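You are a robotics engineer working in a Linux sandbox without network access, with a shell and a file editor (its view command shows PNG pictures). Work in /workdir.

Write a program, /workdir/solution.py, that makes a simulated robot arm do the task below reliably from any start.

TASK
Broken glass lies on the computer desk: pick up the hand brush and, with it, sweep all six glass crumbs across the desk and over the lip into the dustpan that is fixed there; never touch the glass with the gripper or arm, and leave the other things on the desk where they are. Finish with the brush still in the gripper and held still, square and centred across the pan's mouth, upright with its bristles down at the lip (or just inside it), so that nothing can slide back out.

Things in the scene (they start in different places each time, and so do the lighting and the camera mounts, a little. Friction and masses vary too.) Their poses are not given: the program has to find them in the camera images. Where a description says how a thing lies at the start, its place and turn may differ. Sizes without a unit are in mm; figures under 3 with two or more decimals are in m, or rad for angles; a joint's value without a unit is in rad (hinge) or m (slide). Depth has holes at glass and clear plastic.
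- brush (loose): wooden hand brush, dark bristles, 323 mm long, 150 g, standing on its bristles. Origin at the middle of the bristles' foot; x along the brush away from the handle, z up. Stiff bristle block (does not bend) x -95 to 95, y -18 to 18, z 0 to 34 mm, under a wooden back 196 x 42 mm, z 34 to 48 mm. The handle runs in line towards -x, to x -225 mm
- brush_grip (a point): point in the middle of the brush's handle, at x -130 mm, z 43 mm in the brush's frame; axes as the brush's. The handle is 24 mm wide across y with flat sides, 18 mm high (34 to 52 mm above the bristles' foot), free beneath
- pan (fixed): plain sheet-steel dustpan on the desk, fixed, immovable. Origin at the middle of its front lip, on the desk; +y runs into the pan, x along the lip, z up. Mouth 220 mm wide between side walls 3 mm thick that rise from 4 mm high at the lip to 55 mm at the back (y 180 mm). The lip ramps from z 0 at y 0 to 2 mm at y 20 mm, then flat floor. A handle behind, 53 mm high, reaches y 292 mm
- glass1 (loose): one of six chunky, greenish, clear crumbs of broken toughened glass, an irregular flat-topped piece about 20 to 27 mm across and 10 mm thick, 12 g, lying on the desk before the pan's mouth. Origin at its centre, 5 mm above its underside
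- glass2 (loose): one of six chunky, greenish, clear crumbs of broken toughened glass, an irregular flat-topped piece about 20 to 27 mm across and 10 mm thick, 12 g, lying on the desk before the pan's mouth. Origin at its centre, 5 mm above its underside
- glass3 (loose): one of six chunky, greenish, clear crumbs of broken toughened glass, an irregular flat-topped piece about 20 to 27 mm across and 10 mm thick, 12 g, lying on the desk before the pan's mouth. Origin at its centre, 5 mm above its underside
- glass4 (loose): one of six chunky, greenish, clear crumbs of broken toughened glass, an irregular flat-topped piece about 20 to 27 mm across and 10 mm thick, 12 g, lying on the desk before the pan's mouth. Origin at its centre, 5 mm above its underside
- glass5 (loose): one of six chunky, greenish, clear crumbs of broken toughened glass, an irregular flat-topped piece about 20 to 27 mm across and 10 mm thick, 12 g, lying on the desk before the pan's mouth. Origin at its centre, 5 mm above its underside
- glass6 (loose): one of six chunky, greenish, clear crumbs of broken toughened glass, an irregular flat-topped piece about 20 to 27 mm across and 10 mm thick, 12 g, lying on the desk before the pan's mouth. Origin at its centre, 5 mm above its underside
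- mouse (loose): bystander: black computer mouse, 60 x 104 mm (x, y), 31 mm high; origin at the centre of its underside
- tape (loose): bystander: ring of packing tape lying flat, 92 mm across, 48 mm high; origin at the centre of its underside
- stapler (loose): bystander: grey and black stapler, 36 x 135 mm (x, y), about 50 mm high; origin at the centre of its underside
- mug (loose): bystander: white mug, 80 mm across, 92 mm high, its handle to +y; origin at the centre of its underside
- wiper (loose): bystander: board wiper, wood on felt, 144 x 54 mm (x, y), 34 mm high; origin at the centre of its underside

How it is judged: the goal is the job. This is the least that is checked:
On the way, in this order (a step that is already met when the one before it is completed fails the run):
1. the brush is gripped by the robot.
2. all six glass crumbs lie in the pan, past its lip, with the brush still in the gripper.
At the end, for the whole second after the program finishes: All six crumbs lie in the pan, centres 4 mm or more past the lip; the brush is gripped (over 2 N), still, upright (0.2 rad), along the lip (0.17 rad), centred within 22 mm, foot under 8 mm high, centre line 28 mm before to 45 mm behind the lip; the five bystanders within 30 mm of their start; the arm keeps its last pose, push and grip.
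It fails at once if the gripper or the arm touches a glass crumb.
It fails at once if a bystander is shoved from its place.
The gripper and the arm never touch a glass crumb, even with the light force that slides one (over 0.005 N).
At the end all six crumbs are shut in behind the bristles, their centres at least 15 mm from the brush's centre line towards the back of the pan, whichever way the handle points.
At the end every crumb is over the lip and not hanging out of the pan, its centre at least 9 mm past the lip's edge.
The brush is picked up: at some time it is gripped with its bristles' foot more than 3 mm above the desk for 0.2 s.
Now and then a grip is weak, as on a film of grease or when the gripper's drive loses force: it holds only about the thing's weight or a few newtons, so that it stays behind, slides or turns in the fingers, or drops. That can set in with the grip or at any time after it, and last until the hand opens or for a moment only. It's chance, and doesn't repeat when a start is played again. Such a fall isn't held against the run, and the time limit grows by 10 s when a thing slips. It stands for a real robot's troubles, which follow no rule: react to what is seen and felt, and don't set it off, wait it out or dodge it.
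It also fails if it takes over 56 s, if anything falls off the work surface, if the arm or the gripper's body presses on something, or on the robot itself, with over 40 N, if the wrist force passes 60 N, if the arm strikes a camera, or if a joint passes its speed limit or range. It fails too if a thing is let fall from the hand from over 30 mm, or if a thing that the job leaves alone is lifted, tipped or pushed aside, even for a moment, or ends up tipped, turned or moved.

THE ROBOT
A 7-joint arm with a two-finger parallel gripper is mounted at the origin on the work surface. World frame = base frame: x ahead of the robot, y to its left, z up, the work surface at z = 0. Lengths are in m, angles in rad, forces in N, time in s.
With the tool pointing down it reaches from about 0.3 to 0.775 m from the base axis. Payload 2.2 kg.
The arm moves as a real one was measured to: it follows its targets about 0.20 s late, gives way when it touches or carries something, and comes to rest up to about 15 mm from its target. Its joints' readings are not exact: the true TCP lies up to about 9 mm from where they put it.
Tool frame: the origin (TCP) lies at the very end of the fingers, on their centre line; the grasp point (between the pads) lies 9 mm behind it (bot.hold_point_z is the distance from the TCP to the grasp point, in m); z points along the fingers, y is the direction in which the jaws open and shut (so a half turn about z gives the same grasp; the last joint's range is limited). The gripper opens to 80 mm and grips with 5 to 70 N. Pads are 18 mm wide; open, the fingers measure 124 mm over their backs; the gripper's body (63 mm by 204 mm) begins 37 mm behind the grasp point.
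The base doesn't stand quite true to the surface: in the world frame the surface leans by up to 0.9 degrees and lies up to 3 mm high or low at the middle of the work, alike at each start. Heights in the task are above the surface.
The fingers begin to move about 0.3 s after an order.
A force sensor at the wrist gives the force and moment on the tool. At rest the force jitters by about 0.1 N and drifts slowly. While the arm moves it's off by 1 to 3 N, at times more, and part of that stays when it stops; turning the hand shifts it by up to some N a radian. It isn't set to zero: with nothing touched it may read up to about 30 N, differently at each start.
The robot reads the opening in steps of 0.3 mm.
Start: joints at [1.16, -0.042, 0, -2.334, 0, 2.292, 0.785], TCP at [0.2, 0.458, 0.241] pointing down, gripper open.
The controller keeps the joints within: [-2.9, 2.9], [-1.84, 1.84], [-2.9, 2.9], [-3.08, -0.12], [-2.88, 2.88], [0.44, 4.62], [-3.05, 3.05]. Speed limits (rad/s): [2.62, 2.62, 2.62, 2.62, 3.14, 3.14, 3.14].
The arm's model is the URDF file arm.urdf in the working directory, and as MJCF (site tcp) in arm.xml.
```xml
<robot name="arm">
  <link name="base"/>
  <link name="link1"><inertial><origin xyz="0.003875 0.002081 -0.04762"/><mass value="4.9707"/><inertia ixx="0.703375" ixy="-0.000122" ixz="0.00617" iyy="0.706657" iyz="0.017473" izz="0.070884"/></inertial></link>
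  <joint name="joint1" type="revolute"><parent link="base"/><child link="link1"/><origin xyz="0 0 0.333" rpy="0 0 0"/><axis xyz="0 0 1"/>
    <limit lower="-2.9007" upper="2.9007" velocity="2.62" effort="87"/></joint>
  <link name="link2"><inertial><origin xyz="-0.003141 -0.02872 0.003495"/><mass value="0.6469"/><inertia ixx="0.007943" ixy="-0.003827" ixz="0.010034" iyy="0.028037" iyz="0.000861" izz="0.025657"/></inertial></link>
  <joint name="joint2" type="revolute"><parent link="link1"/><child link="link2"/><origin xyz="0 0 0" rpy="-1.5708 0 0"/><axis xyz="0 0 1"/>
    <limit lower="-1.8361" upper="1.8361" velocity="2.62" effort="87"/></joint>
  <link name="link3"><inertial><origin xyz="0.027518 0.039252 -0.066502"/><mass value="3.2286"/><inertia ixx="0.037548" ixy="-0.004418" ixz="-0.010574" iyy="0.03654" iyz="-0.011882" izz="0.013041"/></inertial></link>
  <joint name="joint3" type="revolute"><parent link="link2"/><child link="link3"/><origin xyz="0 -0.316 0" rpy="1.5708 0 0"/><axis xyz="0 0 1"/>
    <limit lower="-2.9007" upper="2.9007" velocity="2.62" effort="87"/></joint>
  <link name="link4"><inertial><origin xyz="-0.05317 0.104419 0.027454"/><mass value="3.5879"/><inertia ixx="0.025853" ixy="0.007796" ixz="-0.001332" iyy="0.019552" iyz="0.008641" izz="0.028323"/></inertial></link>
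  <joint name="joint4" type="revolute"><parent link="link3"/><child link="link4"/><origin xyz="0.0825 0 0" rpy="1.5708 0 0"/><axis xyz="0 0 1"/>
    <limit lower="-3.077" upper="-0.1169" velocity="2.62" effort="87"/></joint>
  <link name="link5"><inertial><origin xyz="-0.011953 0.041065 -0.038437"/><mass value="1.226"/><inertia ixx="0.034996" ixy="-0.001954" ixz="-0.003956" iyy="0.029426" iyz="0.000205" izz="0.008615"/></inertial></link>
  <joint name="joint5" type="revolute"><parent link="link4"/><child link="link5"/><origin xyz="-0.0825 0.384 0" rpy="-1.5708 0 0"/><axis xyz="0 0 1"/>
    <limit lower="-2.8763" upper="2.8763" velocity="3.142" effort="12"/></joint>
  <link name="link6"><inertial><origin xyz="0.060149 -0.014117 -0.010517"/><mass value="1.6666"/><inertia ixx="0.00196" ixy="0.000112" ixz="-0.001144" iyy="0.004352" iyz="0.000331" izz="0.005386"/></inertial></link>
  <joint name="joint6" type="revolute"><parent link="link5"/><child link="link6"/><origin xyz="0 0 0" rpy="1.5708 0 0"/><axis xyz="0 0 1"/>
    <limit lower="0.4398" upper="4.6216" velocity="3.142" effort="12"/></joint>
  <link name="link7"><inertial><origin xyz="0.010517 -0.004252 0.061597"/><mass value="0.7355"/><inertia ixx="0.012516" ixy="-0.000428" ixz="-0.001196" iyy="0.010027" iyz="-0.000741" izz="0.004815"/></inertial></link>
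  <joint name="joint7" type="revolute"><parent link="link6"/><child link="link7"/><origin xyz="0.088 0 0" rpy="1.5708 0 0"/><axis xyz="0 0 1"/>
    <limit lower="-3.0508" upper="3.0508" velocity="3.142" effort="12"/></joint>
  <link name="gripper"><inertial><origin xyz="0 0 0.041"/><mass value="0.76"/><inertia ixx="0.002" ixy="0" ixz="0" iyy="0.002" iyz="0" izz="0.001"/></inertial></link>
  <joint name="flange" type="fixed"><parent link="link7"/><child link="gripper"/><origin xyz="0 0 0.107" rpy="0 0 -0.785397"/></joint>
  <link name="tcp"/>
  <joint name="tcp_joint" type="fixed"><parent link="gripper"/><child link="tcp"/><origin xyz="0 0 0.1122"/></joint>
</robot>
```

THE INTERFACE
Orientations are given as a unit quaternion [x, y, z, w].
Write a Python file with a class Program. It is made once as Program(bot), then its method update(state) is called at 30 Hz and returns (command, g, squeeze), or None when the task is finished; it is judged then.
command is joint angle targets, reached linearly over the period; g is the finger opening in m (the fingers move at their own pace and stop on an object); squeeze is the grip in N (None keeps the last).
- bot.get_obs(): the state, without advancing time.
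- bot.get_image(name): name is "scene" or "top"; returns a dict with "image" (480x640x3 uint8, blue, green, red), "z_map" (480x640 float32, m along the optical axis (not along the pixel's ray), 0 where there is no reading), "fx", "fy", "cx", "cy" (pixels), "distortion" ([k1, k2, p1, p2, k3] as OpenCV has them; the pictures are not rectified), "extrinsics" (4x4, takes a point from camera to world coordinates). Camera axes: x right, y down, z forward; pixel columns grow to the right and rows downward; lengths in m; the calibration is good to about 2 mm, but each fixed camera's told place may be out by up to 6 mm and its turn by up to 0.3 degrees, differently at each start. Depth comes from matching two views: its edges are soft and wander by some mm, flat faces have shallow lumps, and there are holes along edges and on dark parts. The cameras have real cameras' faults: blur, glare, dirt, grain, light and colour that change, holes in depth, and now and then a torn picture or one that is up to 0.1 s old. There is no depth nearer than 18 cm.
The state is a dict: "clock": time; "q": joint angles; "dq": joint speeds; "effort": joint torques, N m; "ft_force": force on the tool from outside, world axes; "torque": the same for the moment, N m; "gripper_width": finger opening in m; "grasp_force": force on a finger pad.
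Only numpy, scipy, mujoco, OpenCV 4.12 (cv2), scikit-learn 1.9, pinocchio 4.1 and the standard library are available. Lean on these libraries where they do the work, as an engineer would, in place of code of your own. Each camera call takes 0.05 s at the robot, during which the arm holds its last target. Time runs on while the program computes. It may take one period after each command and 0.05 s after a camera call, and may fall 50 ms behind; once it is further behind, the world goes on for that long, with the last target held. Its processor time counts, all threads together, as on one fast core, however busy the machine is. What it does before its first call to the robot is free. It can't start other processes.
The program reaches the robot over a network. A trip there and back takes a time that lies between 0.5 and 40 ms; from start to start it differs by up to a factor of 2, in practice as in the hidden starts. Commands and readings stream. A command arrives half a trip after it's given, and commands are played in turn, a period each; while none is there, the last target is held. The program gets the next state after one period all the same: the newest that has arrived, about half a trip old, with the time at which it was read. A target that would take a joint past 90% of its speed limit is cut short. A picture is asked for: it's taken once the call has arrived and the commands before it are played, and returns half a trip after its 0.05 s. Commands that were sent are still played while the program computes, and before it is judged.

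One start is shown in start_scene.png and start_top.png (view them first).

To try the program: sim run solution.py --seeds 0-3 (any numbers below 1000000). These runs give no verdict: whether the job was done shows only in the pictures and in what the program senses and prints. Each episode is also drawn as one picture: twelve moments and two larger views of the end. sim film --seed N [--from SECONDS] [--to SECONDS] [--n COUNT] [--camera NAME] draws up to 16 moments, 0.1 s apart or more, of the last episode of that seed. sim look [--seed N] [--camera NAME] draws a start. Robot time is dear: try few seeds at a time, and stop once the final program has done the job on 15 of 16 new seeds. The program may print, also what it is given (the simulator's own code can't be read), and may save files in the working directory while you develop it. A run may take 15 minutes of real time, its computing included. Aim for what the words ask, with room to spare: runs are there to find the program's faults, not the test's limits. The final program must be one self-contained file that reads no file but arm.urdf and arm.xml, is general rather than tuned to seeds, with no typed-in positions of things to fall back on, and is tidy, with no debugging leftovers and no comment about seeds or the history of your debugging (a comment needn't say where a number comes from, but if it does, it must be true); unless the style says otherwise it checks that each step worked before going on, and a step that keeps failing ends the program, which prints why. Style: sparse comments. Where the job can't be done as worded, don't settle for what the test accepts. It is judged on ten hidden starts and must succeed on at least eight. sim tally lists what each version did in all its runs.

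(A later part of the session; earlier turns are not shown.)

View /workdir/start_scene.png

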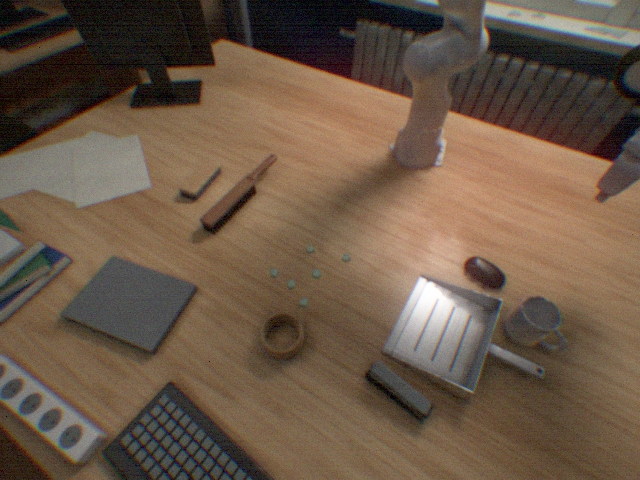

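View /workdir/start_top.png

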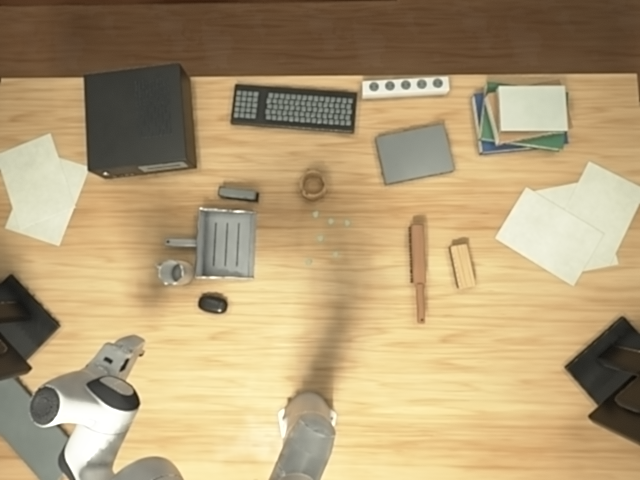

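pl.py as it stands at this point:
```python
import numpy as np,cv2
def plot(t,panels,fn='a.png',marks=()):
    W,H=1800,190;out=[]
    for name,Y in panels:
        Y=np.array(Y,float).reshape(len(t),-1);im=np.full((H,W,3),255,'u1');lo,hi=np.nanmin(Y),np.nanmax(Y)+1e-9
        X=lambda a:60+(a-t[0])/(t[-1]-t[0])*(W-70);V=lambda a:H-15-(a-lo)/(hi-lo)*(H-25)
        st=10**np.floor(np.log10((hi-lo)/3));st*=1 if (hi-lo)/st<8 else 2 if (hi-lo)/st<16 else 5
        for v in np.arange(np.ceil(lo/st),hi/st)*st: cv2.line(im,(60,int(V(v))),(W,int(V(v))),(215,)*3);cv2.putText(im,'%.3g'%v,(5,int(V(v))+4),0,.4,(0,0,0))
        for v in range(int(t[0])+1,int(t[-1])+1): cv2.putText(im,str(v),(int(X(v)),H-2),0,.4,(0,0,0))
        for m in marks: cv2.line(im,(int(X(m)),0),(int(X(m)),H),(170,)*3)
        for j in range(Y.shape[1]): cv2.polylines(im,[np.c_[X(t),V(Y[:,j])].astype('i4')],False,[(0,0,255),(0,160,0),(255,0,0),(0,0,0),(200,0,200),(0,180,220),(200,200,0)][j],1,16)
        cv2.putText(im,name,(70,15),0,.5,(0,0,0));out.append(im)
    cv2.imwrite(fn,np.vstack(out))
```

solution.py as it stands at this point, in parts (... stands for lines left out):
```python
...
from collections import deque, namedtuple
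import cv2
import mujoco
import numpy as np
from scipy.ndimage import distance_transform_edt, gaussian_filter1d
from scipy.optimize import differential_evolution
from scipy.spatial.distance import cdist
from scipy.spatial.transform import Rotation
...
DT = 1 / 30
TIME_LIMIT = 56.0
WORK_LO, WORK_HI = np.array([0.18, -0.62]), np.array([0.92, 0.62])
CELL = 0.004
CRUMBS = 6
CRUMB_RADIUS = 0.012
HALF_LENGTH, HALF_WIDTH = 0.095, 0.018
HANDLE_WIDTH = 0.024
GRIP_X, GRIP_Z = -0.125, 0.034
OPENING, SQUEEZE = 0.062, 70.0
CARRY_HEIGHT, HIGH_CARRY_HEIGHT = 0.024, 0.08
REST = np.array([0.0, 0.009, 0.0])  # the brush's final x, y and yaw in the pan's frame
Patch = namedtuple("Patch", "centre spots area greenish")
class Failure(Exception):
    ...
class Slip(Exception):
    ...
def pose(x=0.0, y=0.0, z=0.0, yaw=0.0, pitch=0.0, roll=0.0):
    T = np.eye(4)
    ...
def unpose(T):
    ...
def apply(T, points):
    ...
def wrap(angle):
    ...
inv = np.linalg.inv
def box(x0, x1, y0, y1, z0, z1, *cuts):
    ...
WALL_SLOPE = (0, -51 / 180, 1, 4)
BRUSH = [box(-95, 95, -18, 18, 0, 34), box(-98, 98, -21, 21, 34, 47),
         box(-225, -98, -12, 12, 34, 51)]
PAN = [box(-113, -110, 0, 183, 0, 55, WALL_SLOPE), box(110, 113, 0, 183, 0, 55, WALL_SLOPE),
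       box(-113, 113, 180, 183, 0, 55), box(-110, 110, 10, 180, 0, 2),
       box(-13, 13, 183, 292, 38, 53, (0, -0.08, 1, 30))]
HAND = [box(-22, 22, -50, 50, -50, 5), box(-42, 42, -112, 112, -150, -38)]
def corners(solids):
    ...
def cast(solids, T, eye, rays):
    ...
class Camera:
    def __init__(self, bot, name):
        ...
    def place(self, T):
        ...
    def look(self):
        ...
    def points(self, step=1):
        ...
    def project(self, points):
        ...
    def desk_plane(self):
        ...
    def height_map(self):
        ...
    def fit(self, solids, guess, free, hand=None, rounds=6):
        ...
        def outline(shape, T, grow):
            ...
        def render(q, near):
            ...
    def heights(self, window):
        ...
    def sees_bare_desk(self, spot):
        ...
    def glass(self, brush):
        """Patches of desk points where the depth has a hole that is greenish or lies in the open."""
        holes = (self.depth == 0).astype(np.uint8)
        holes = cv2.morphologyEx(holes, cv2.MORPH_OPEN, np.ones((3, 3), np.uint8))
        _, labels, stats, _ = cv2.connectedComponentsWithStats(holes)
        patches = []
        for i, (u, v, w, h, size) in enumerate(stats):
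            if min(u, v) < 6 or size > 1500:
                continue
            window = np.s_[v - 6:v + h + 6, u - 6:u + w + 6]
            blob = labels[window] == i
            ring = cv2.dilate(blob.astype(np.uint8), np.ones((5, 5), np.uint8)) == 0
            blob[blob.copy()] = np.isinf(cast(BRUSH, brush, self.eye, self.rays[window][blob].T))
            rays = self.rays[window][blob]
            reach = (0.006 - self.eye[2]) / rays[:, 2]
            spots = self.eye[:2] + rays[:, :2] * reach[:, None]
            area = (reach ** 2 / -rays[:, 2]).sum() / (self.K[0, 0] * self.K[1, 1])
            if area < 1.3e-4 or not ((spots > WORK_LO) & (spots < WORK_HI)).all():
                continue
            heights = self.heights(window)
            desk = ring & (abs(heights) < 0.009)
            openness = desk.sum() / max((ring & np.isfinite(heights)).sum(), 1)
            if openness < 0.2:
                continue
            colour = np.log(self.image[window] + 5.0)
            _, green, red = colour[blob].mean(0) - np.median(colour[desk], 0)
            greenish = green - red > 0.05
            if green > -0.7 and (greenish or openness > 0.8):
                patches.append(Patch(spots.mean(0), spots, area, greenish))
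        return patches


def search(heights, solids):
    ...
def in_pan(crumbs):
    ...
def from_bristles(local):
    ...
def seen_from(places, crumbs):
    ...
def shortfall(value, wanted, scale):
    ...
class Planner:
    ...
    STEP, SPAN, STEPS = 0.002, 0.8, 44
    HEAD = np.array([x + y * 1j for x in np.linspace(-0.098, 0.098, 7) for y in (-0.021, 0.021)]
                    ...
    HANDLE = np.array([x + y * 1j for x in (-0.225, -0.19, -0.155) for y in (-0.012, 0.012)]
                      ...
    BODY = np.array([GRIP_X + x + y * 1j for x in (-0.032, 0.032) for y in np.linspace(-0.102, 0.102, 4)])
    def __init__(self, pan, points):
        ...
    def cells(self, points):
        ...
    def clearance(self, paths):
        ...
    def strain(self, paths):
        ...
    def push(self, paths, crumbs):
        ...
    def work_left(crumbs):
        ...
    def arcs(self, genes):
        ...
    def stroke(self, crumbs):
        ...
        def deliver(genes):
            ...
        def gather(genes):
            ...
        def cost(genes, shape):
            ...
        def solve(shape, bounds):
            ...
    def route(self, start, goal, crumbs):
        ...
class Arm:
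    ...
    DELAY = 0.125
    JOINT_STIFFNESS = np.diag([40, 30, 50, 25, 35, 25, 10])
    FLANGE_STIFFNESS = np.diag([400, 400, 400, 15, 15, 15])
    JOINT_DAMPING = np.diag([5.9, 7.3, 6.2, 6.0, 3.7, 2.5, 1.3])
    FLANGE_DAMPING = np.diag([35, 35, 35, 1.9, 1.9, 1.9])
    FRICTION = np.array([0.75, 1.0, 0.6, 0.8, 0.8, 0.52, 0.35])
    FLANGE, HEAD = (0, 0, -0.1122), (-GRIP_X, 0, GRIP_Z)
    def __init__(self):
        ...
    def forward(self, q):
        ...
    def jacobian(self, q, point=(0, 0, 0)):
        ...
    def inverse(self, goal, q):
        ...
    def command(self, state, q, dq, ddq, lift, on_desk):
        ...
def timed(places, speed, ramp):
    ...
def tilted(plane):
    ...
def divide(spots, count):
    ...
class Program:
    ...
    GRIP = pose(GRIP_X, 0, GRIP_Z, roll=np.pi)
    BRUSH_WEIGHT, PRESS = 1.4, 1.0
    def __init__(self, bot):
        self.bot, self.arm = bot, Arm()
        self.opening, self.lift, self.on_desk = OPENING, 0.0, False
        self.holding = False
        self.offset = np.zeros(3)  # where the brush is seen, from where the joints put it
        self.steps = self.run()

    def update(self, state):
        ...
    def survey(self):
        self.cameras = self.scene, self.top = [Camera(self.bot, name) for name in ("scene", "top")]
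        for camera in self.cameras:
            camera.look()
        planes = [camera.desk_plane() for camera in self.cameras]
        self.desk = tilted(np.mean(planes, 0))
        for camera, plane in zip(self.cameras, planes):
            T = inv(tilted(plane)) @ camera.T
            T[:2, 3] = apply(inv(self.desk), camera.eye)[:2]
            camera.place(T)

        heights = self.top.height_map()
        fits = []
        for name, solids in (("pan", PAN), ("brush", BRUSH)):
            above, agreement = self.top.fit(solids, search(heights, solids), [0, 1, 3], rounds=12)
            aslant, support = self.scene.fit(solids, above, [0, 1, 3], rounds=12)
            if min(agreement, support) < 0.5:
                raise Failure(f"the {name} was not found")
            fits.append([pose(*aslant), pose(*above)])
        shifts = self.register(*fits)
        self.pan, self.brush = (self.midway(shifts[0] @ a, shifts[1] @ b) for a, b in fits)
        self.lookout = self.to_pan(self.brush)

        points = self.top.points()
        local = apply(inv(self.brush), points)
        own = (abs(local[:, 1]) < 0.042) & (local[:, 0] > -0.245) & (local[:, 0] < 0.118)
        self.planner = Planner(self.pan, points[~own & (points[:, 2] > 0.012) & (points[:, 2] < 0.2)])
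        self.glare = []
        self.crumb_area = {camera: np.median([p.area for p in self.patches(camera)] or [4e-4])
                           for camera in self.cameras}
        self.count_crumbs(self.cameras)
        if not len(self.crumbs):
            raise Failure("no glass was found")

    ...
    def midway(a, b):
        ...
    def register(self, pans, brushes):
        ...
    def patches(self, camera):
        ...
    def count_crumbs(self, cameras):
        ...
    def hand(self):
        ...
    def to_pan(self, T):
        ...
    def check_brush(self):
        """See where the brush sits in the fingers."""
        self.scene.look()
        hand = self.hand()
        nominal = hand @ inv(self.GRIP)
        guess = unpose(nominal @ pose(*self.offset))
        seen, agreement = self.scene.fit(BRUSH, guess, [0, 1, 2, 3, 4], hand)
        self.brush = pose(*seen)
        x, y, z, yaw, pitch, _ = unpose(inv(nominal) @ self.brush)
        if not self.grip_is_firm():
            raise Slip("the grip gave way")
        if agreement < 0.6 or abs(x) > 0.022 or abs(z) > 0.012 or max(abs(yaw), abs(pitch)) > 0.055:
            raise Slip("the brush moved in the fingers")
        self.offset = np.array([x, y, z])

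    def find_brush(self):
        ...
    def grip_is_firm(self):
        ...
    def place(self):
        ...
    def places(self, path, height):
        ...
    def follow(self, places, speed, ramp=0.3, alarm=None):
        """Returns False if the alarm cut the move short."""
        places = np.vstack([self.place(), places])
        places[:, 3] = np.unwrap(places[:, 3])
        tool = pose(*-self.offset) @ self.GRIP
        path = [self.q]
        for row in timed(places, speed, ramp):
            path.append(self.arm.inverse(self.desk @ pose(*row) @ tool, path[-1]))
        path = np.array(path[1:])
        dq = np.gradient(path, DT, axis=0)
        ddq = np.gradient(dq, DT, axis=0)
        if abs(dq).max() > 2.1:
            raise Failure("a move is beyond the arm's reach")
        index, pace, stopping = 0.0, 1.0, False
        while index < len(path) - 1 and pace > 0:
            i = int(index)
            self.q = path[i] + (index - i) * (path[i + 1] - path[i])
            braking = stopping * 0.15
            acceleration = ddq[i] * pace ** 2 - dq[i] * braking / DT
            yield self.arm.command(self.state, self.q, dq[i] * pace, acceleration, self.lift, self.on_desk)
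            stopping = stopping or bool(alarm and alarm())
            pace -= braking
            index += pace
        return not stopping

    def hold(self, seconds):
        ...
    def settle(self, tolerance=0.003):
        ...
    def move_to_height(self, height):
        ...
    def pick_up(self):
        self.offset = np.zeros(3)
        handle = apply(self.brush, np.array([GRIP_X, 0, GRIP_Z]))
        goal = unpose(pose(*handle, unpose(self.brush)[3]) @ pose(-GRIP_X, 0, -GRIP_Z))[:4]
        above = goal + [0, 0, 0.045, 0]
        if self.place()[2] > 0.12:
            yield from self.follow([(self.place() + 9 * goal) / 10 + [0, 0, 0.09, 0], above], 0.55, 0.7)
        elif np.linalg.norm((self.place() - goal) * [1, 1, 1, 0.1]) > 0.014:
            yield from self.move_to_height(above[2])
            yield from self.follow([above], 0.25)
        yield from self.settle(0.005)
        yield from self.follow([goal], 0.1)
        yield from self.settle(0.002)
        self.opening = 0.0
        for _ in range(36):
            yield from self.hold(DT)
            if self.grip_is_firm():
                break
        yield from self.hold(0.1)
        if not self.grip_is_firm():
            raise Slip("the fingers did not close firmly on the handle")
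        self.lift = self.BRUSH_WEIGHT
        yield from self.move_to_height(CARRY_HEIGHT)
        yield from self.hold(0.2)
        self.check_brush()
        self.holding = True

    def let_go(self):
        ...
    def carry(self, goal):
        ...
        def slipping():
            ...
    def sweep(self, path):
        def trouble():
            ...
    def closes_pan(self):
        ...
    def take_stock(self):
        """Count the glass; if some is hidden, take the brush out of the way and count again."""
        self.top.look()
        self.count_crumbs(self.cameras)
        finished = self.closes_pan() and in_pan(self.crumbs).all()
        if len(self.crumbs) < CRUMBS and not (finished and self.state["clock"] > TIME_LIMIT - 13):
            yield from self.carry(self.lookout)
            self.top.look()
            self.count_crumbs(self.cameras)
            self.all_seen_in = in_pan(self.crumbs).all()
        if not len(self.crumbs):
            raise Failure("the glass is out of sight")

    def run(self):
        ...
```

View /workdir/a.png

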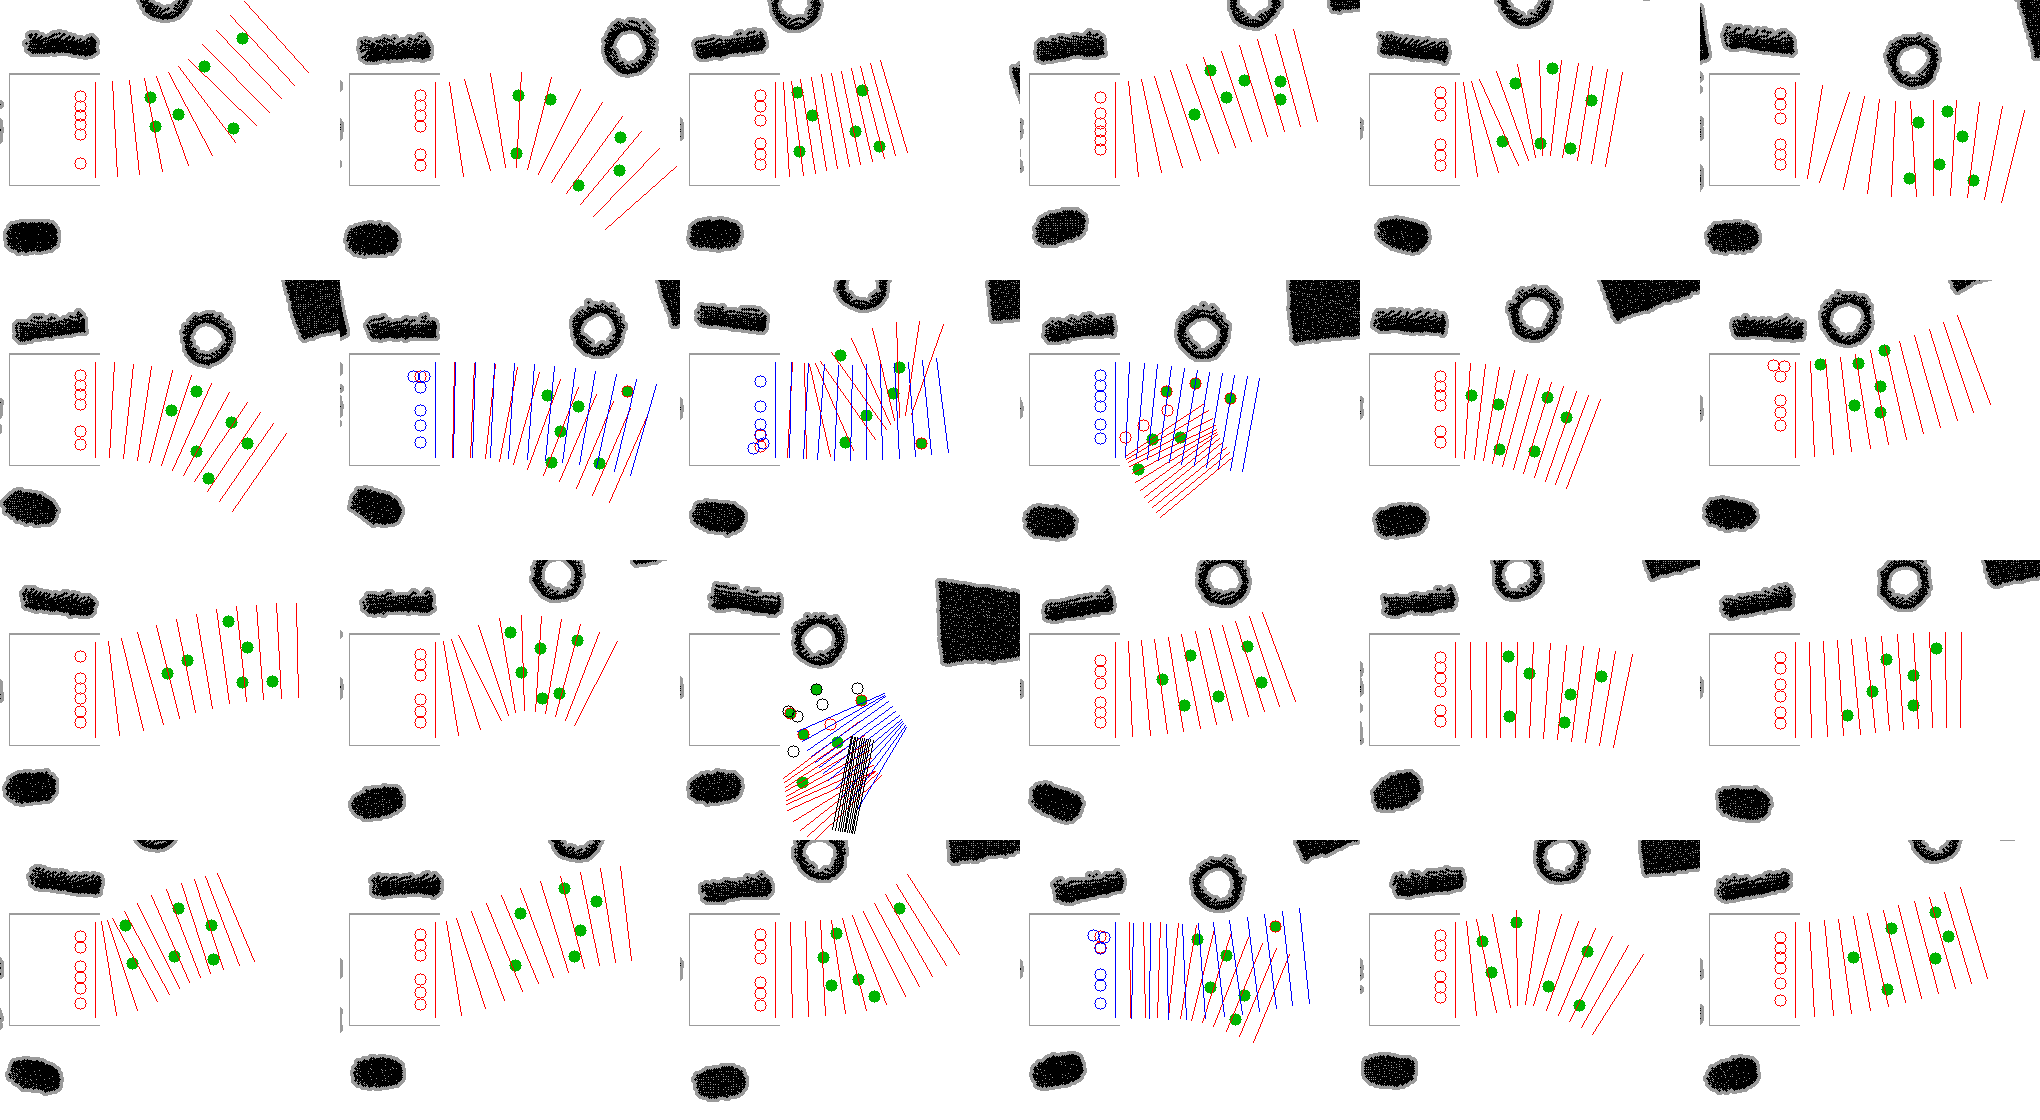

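```bash
cd /workdir; rm q?.py; mkdir -p logs; cat > dbg_tail.py <<'E'

import pickle
np.set_printoptions(precision=1,suppress=True,linewidth=170)
_P=Program
def _c(z): return [(int(a.real*1e3),int(a.imag*1e3)) for a in sorted(z,key=lambda a:a.real)]
class Program(_P):
    def __init__(s,bot): super().__init__(bot);s.log=[];s.fr=[];s.room=1
    def T(s): return '%.1f'%s.state['clock']
    def survey(s):
        super().survey();o=s.planner.stroke
        def st(c):
            p=o(c);a,r=s.planner.push(p[None],c);print(s.T(),'plan',p[0]*1e3,p[-1]*1e3,_c(a[0]),'risk %.2f room %.0f'%(r[0],s.planner.clearance(p).min()*1e3));return p
        s.planner.stroke=st
    def count_crumbs(s,*a):
        super().count_crumbs(*a);print(s.T(),'crumbs',len(s.crumbs),_c(s.crumbs),[[round(float(p.area/s.crumb_area[c]),1) for p in s.patches(c)] for c in s.cameras]);s.fr.append([(c.image,c.depth) for c in s.cameras])
    def check_brush(s):
        try: super().check_brush()
        finally: print(s.T(),'brush',unpose(inv(s.pan)@s.brush)*1e3,'inhand',unpose(s.GRIP@inv(s.hand())@s.brush)[:5]*1e3)
    def update(s,st):
        r=super().update(st)
        s.log.append((st,s.q,s.arm.trim,s.on_desk,s.offset))
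        if r is None:
            k=int(abs(s.pan[0,3])*1e4);pickle.dump((s.log,s.desk,s.fr),open(f'logs/{k}.pkl','wb'));print('log',k)
        return r
E
cat > go.sh <<'E'
cat solution.py dbg_tail.py > dbg.py; sim run dbg.py --seeds $1
E
cat > t9.py <<'E'
from solution import *;from pl import plot;import pickle,sys
L,D,F=pickle.load(open(sys.argv[1],'rb'));k=Arm();G=Program.GRIP
t=np.array([l[0]['clock'] for l in L]);f=lambda q:unpose(inv(D)@k.forward(q)@inv(G))*1000
S=lambda n:np.array([l[0][n] for l in L]);M=np.array([f(q) for q in S('q')]);qc=np.array([l[1] for l in L]);qd=np.array([np.interp(t-.125,t,c) for c in qc.T]).T
C=np.array([f(q) for q in qd]);Tb=np.array([pose(yaw=m[3]/1e3)[:3,:3].T@a for m,a in zip(M,S('torque')-S('torque')[0])])
plot(t,[('z',np.c_[M[:,2],C[:,2]].clip(-20,50)),('epos',(M-C)[:,:3].clip(-20,20)),('erot',(M-C)[:,3:].clip(-50,50)),('eq',((S('q')-qd)*1000).clip(-30,30)),('F',S('ft_force')-S('ft_force')[0]),('T',Tb),('g',np.c_[S('grasp_force'),S('gripper_width')*1000])],marks=t[1:][np.diff([l[3] for l in L])!=0])
E
sh go.sh 0; python t9.py $(ls -t logs/*|head -1)
```

View /workdir/a.png

```text
seed 0: stopped at 56.00 s: out of time (56.0 s, 2.1 s of it while the program computed)
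  peaks (forces smoothed over 0.04 s; joint_speed as a share of its limit): {'wrist_N': 4.34, 'joint_speed': 0.51}
  printed:
    0.0 crumbs 6 [(2, -267), (7, -109), (30, -156), (64, -100), (126, -208), (182, -286)] [[1.2, 1.0, 1.0, 1.1, 1.0, 0.9], [1.2, 1.1, 0.6, 0.9, 0.9, 1.1]]
    6.9 brush [ 145.6 -441.9   21.8  326.1   -0.4    0.5] inhand [ -1.1   1.6  -1.2 -29.8   2.6]
    6.9 plan [ 194.6 -354.4  826.6] [0. 9. 0.] [(-67, 39), (-8, 39), (12, 39), (30, 39), (47, 39), (67, 39)] risk 0.01 room 20
    8.6 brush [ 194.7 -350.2   25.7  797.7    7.8   -0.2] inhand [  1.7   3.5   0.1 -32.6   6.2]
    10.1 brush [ 194.2 -355.2    0.7  799.     7.2   -1.7] inhand [  1.3   3.   -0.  -31.3   5.1]
    10.1 crumbs 7 [(-141, -538), (1, -267), (6, -110), (29, -155), (64, -100), (126, -208), (183, -285)] [[1.1, 1.1, 1.0, 1.0, 1.0, 0.8], [1.2, 1.1, 0.6, 0.9, 0.9, 1.1, 0.9]]
    10.1 plan [ 189.3 -352.   777.4] [0. 9. 0.] [(-141, -538), (-66, 39), (-10, 39), (10, 39), (29, 39), (47, 39), (67, 39)] risk 0.01 room 21
    12.8 brush [ 188.4 -351.1   24.2  746.9   10.4    3.5] inhand [  1.1   3.   -0.3 -33.4  11.5]
    17.9 brush [  1.5 -66.5   1.3  78.8   4.9  -0.1] inhand [ -1.2  -4.7   2.2 -33.1   3.5]
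    19.4 brush [  0.7   8.    3.  -33.7  -2.1   1.2] inhand [ -0.7  -5.8   3.3 -31.5  -1.8]
    19.4 crumbs 5 [(-66, 38), (-9, 35), (23, 34), (55, 33), (82, 32)] [[1.0, 4.1], []]
    23.1 brush [ 141.4 -440.    18.9  322.9    8.7    0.3] inhand [ -1.3   1.7  -1.9 -31.9   9.7]
    23.1 crumbs 7 [(-191, -581), (-66, 37), (-12, 35), (12, 35), (36, 33), (60, 34), (84, 32)] [[1.1, 4.5], [0.9, 1.1, 1.0, 1.0, 0.9, 1.2, 0.7]]
    23.1 plan [ -232.7  -635.2 -1258.2] [ -135.5  -612.9 -1446.1] [(-110, -569), (-66, 37), (-12, 35), (12, 35), (36, 33), (60, 34), (84, 32)] risk 0.00 room 239
    26.5 brush [ -246.4  -638.3    24.8 -1301.     24.8     1.1] inhand [ -1.2 -10.4  -1.5 -36.3  24. ]
    29.2 brush [ -138.1  -615.6    -0.6 -1485.6    11.8    -3.7] inhand [  2.6 -12.8   0.2 -36.9   8.7]
    29.2 crumbs 5 [(-66, 38), (-6, 34), (26, 34), (57, 33), (83, 32)] [[1.1, 4.5], [0.9, 1.1, 1.0, 1.0, 0.9, 1.2]]
    32.6 brush [ 137.6 -431.7   22.3  336.4    3.    -0.2] inhand [ -1.8   1.3  -1.5 -24.9   3.8]
    32.6 crumbs 6 [(-146, -554), (-66, 38), (-7, 35), (23, 34), (55, 33), (82, 32)] [[1.1, 4.4], [0.9, 1.1, 1.0, 1.0, 0.9, 1.2, 0.4]]
    32.6 plan [-185.1 -624.7 -829.1] [-112.4 -562.1 -877.2] [(-106, -522), (-66, 38), (-7, 35), (23, 34), (55, 33), (82, 32)] risk 0.00 room 167
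    35.5 brush [-192.4 -627.8   25.8 -878.5   20.     1.6] inhand [ -2.8  -4.7  -0.3 -41.4  19.8]
    38.0 brush [-115.9 -563.8    0.6 -904.9   -4.6   -1.3] inhand [ -3.   -8.2   1.7 -24.7  -6.2]
    38.0 crumbs 5 [(-65, 37), (-6, 34), (26, 34), (58, 33), (83, 32)] [[1.1, 4.4], [0.9, 1.1, 1.0, 1.0, 0.9, 1.2]]
    41.1 brush [ 145.4 -433.9   20.7  327.9    9.7    1.5] inhand [ -1.5   1.1  -1.7 -30.6  11.9]
    41.1 crumbs 6 [(-236, -574), (-67, 38), (-11, 35), (18, 34), (50, 33), (80, 32)] [[1.1, 4.5], [0.9, 1.1, 1.0, 1.0, 0.9, 1.2, 0.7]]
    41.1 plan [-244.7 -658.4 -933.8] [ -107.1  -581.7 -1160.3] [(-105, -509), (-67, 38), (-11, 35), (18, 34), (50, 33), (80, 32)] risk 0.00 room 180
    44.5 brush [-252.  -661.9   25.4 -968.2   12.8    0.3] inhand [ -1.4  -5.5  -0.9 -26.1  12.5]
    47.6 brush [ -111.3  -583.5     0.3 -1192.4    11.6    -2.6] inhand [  0.2 -10.    1.3 -30.2   8. ]
    47.6 crumbs 5 [(-65, 38), (-7, 35), (26, 34), (58, 34), (83, 32)] [[1.1, 4.5], [0.9, 1.1, 1.0, 1.0, 0.9, 1.2]]
    50.8 brush [ 140.4 -433.9   20.8  331.1   10.3   -0.3] inhand [ -2.3   1.2  -1.8 -30.1  10.7]
    50.8 crumbs 7 [(-174, -565), (-66, 38), (-12, 35), (12, 34), (35, 33), (61, 34), (84, 32)] [[1.1, 4.5], [0.9, 1.1, 1.0, 1.0, 0.9, 1.2, 0.7]]
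    50.8 plan [ -212.6  -620.9 -1267.9] [ -127.2  -595.5 -1297.7] [(-109, -548), (-66, 38), (-12, 35), (12, 34), (35, 33), (61, 34), (84, 32)] risk 0.00 room 214
    54.2 brush [ -225.2  -624.5    26.  -1312.3    25.2     1.2] inhand [ -1.4  -9.8  -0.2 -37.4  24.2]
seed 0 drawn, picture: /workdir/pics/film_26_0.png
1 run
ls: cannot access 'logs/*': No such file or directory
Traceback (most recent call last):
  File "/workdir/t9.py", line 2, in <module>
    L,D,F=pickle.load(open(sys.argv[1],'rb'));k=Arm();G=Program.GRIP
                           ~~~~~~~~^^^
IndexError: list index out of range
```

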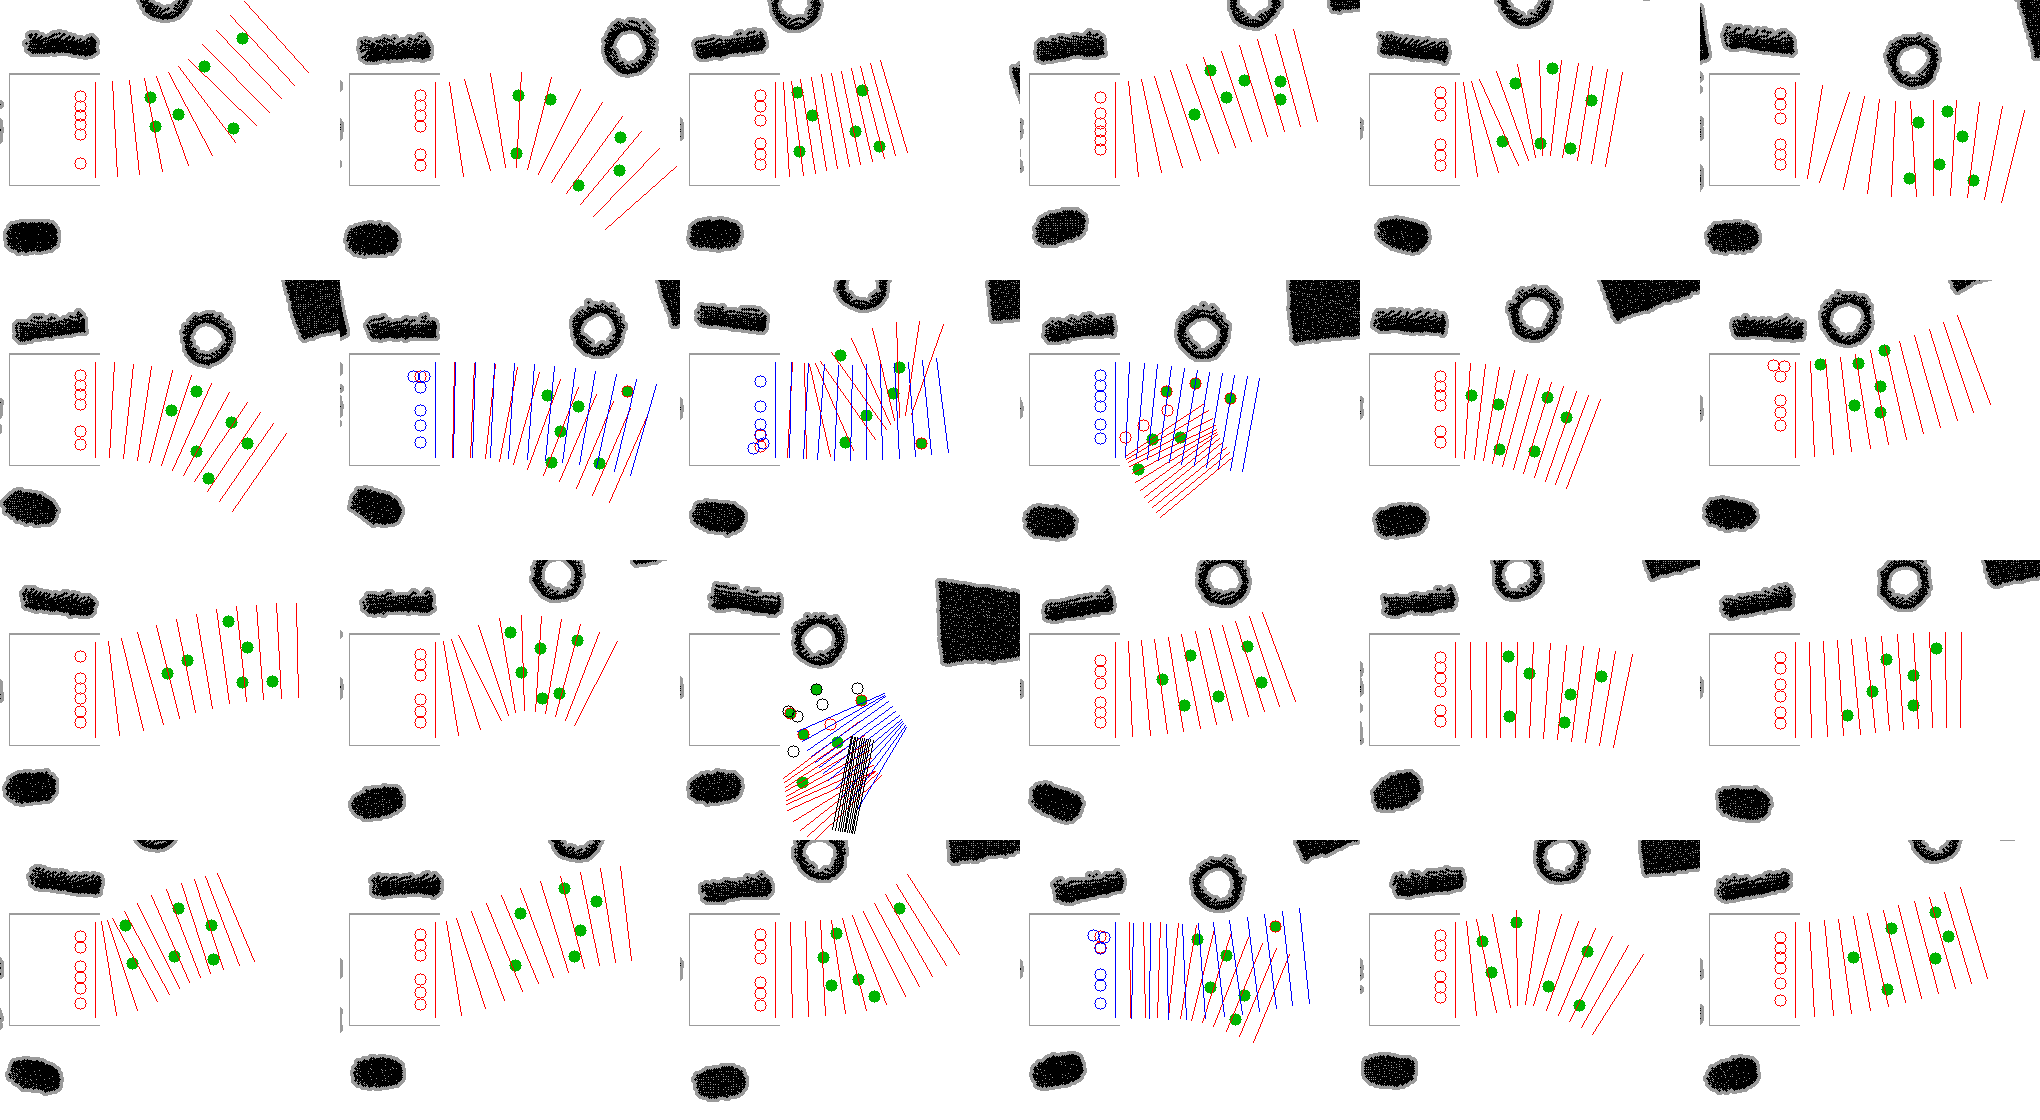

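```bash
cd /workdir; cat > ed.py <<'E'
def edit(*pairs,f='solution.py'):
    s=open(f).read()
    for a,b in pairs:
        if isinstance(a,tuple):
            i=s.index(a[0]);j=s.index(a[1],i);s=s[:i]+b+s[j:]
        else:
            assert a in s,a
            s=s.replace(a,b)
    open(f,'w').write(s)
E
python - <<'E'
from ed import edit
edit(("openness = desk.sum() / max((ring & np.isfinite(heights)).sum(), 1)","openness = desk.sum() / ring.sum()"),
("if green > -0.7 and (greenish or openness > 0.8):","if green > -0.7 and (greenish or (openness > 0.8 and not (heights > 0.06).any())):"),
("self.offset = np.zeros(3)","self.offset = np.zeros(4)"),
("self.offset = np.array([x, y, z])","self.offset = np.array([x, y, z, yaw])"),
("max(abs(yaw), abs(pitch)) > 0.055","abs(yaw) > 0.1 or abs(pitch) > 0.06"),
("pose(*-self.offset)","inv(pose(*self.offset))"),
("self.count_crumbs(self.cameras)","self.count_crumbs()"),
(("    def count_crumbs(","    def hand("),'''    def count_crumbs(self):
        """Take the crumbs from one camera and add what only the other sees."""
        views = []
        for camera, other in (self.cameras, self.cameras[::-1]):
            centres, spots = np.empty((0, 2)), np.empty((0, 2))
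            for patch in self.patches(camera):
                # Touching crumbs hide each other's sides.
                count = int(np.clip(round(1 + (patch.area / self.crumb_area[camera] - 1) / 0.82), 1, CRUMBS))
                parts = [c for c in divide(patch.spots, count) if not other.sees_bare_desk(c)]
                centres, spots = np.vstack([centres, *parts]), np.vstack([spots, patch.spots])
            views.append((centres, spots))
        merged = [np.vstack([centres, extra[cdist(extra, spots).min(1, initial=1) > 0.008]])
                  for (centres, spots), (extra, _) in (views, views[::-1])]
        best = min(merged, key=lambda found: abs(len(found) - CRUMBS))
        self.crumbs = seen_from(unpose(self.pan)[[0, 1, 3]], best @ [1, 1j])

'''))
edit(("if r is None:","if st['clock']>54.5 and 'saved' not in s.__dict__ or r is None:\n            s.saved=1"),f='dbg_tail.py')
E
sh go.sh 0; python t9.py $(ls -t logs/*|head -1)
```

View /workdir/a.png

```text
seed 0: ran (17.71 s, 0.88 s of it while the program computed)
  peaks (forces smoothed over 0.04 s; joint_speed as a share of its limit): {'wrist_N': 5.93, 'joint_speed': 0.51}
  printed:
    0.0 crumbs 6 [(2, -267), (7, -109), (30, -156), (64, -100), (126, -208), (182, -286)] [[1.2, 1.0, 1.0, 1.1, 1.0, 0.9], [1.2, 1.1, 0.6, 0.9, 0.9, 1.1]]
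    6.9 brush [ 146.  -441.9   21.7  328.5   -6.8    0.5] inhand [ -0.6   1.4  -1.3 -27.3  -3.9]
    6.9 plan [ 194.6 -354.4  826.6] [0. 9. 0.] [(-67, 39), (-8, 39), (12, 39), (30, 39), (47, 39), (67, 39)] risk 0.01 room 20
    8.7 brush [ 195.  -350.2   26.   836.8    6.1   -0.2] inhand [  2.4   3.1   0.4 -21.    4.5]
    13.8 brush [ -1.  -66.8   1.1 116.4  -3.4  -0.2] inhand [ -0.4  -3.8   3.5 -27.   -6.3]
    15.4 brush [ 0.9  8.1  2.9 -2.5  0.5  1.5] inhand [ -0.2  -5.    3.1 -28.3   1.8]
    15.4 crumbs 6 [(-69, 36), (-14, 35), (10, 35), (35, 34), (58, 35), (81, 34)] [[1.1, 4.1], []]
    16.1 brush [ 0.9  8.1  3.2 -0.1 -0.5  1.5] inhand [ -0.1  -5.    3.4 -25.9   0.8]
    Done: the glass is in the pan and the brush closes its mouth.
    log 5527
seed 0 drawn, picture: /workdir/pics/film_27_0.png
1 run
```

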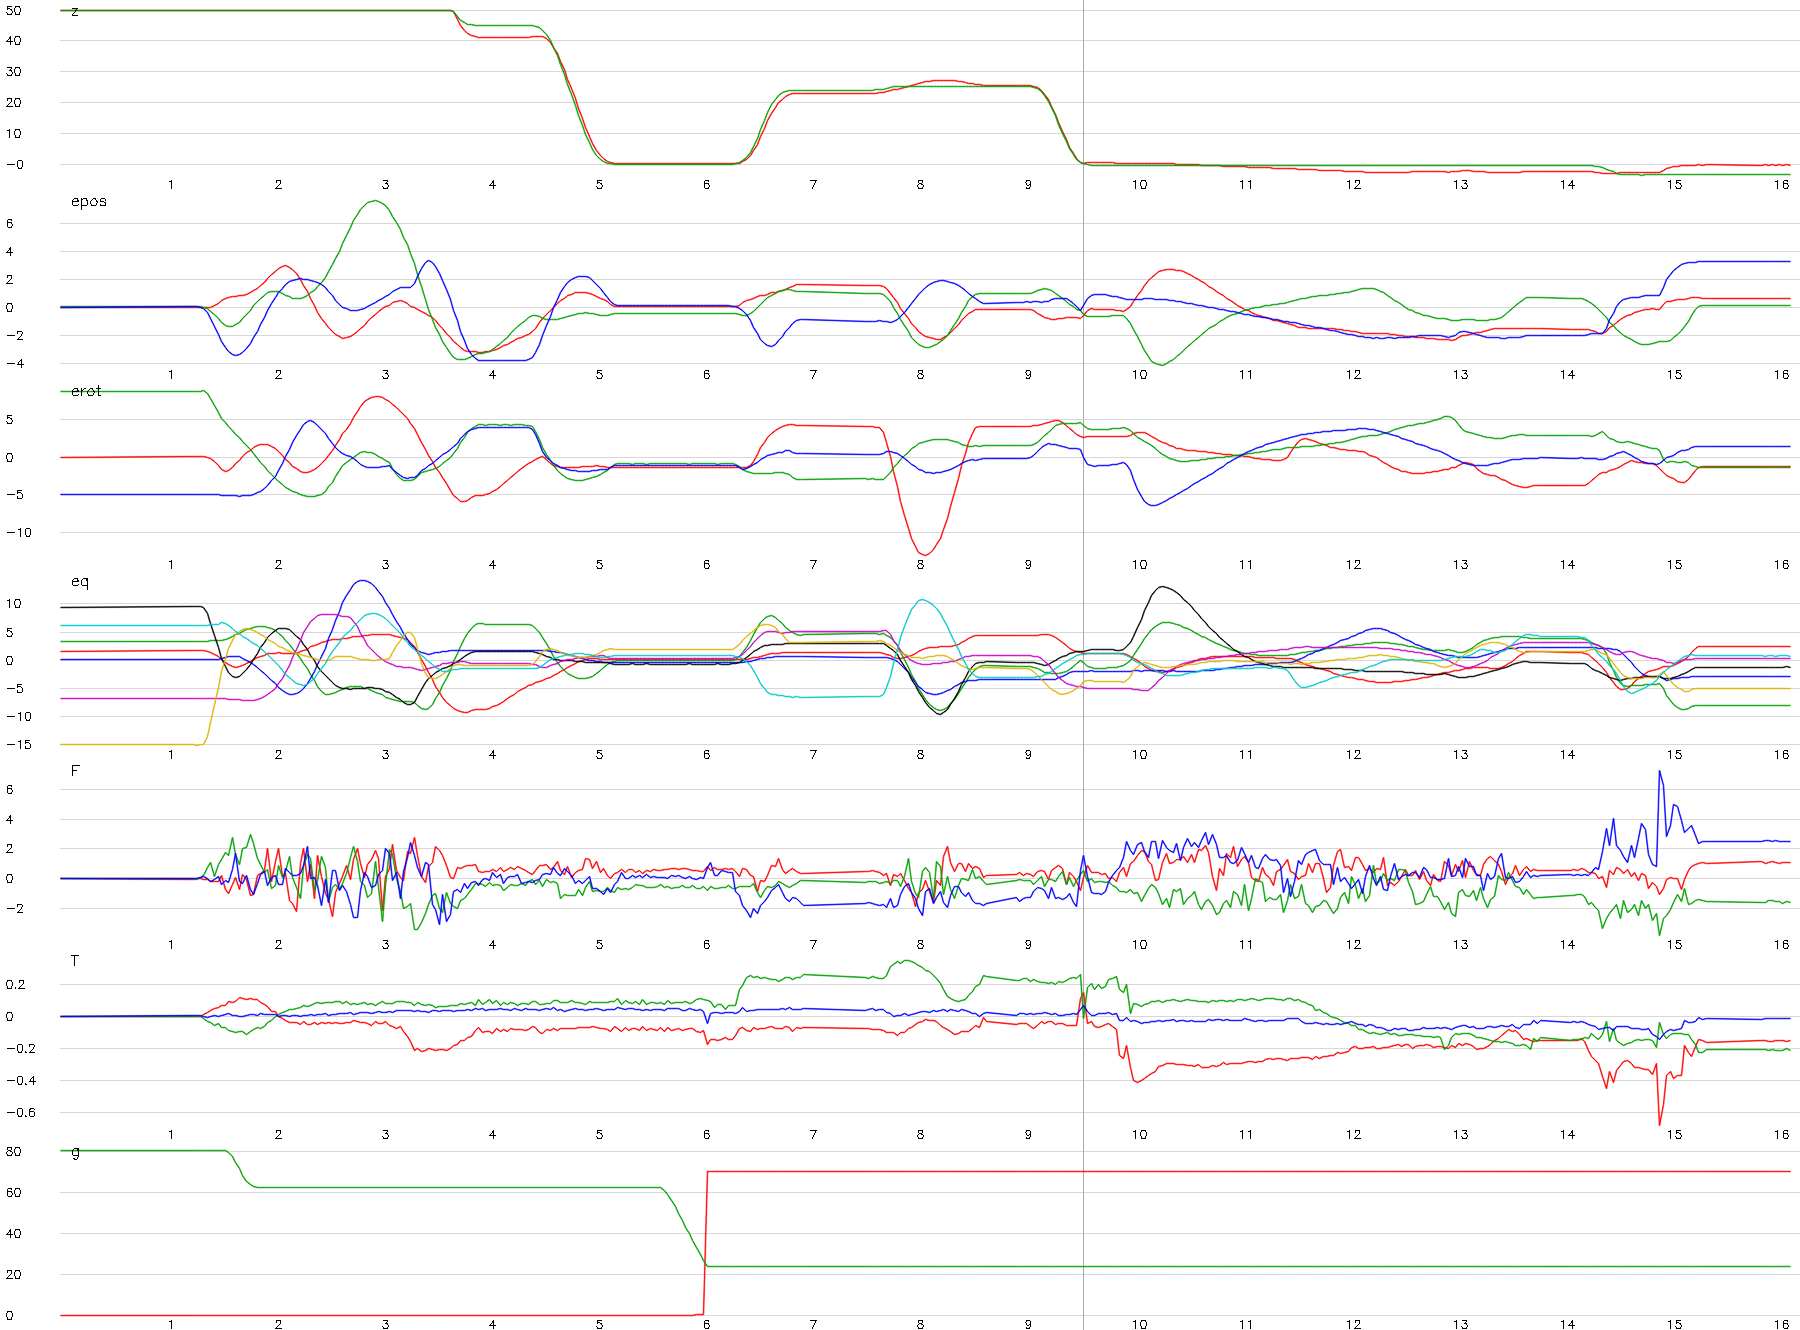

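View /workdir/pics/film_27_0.png

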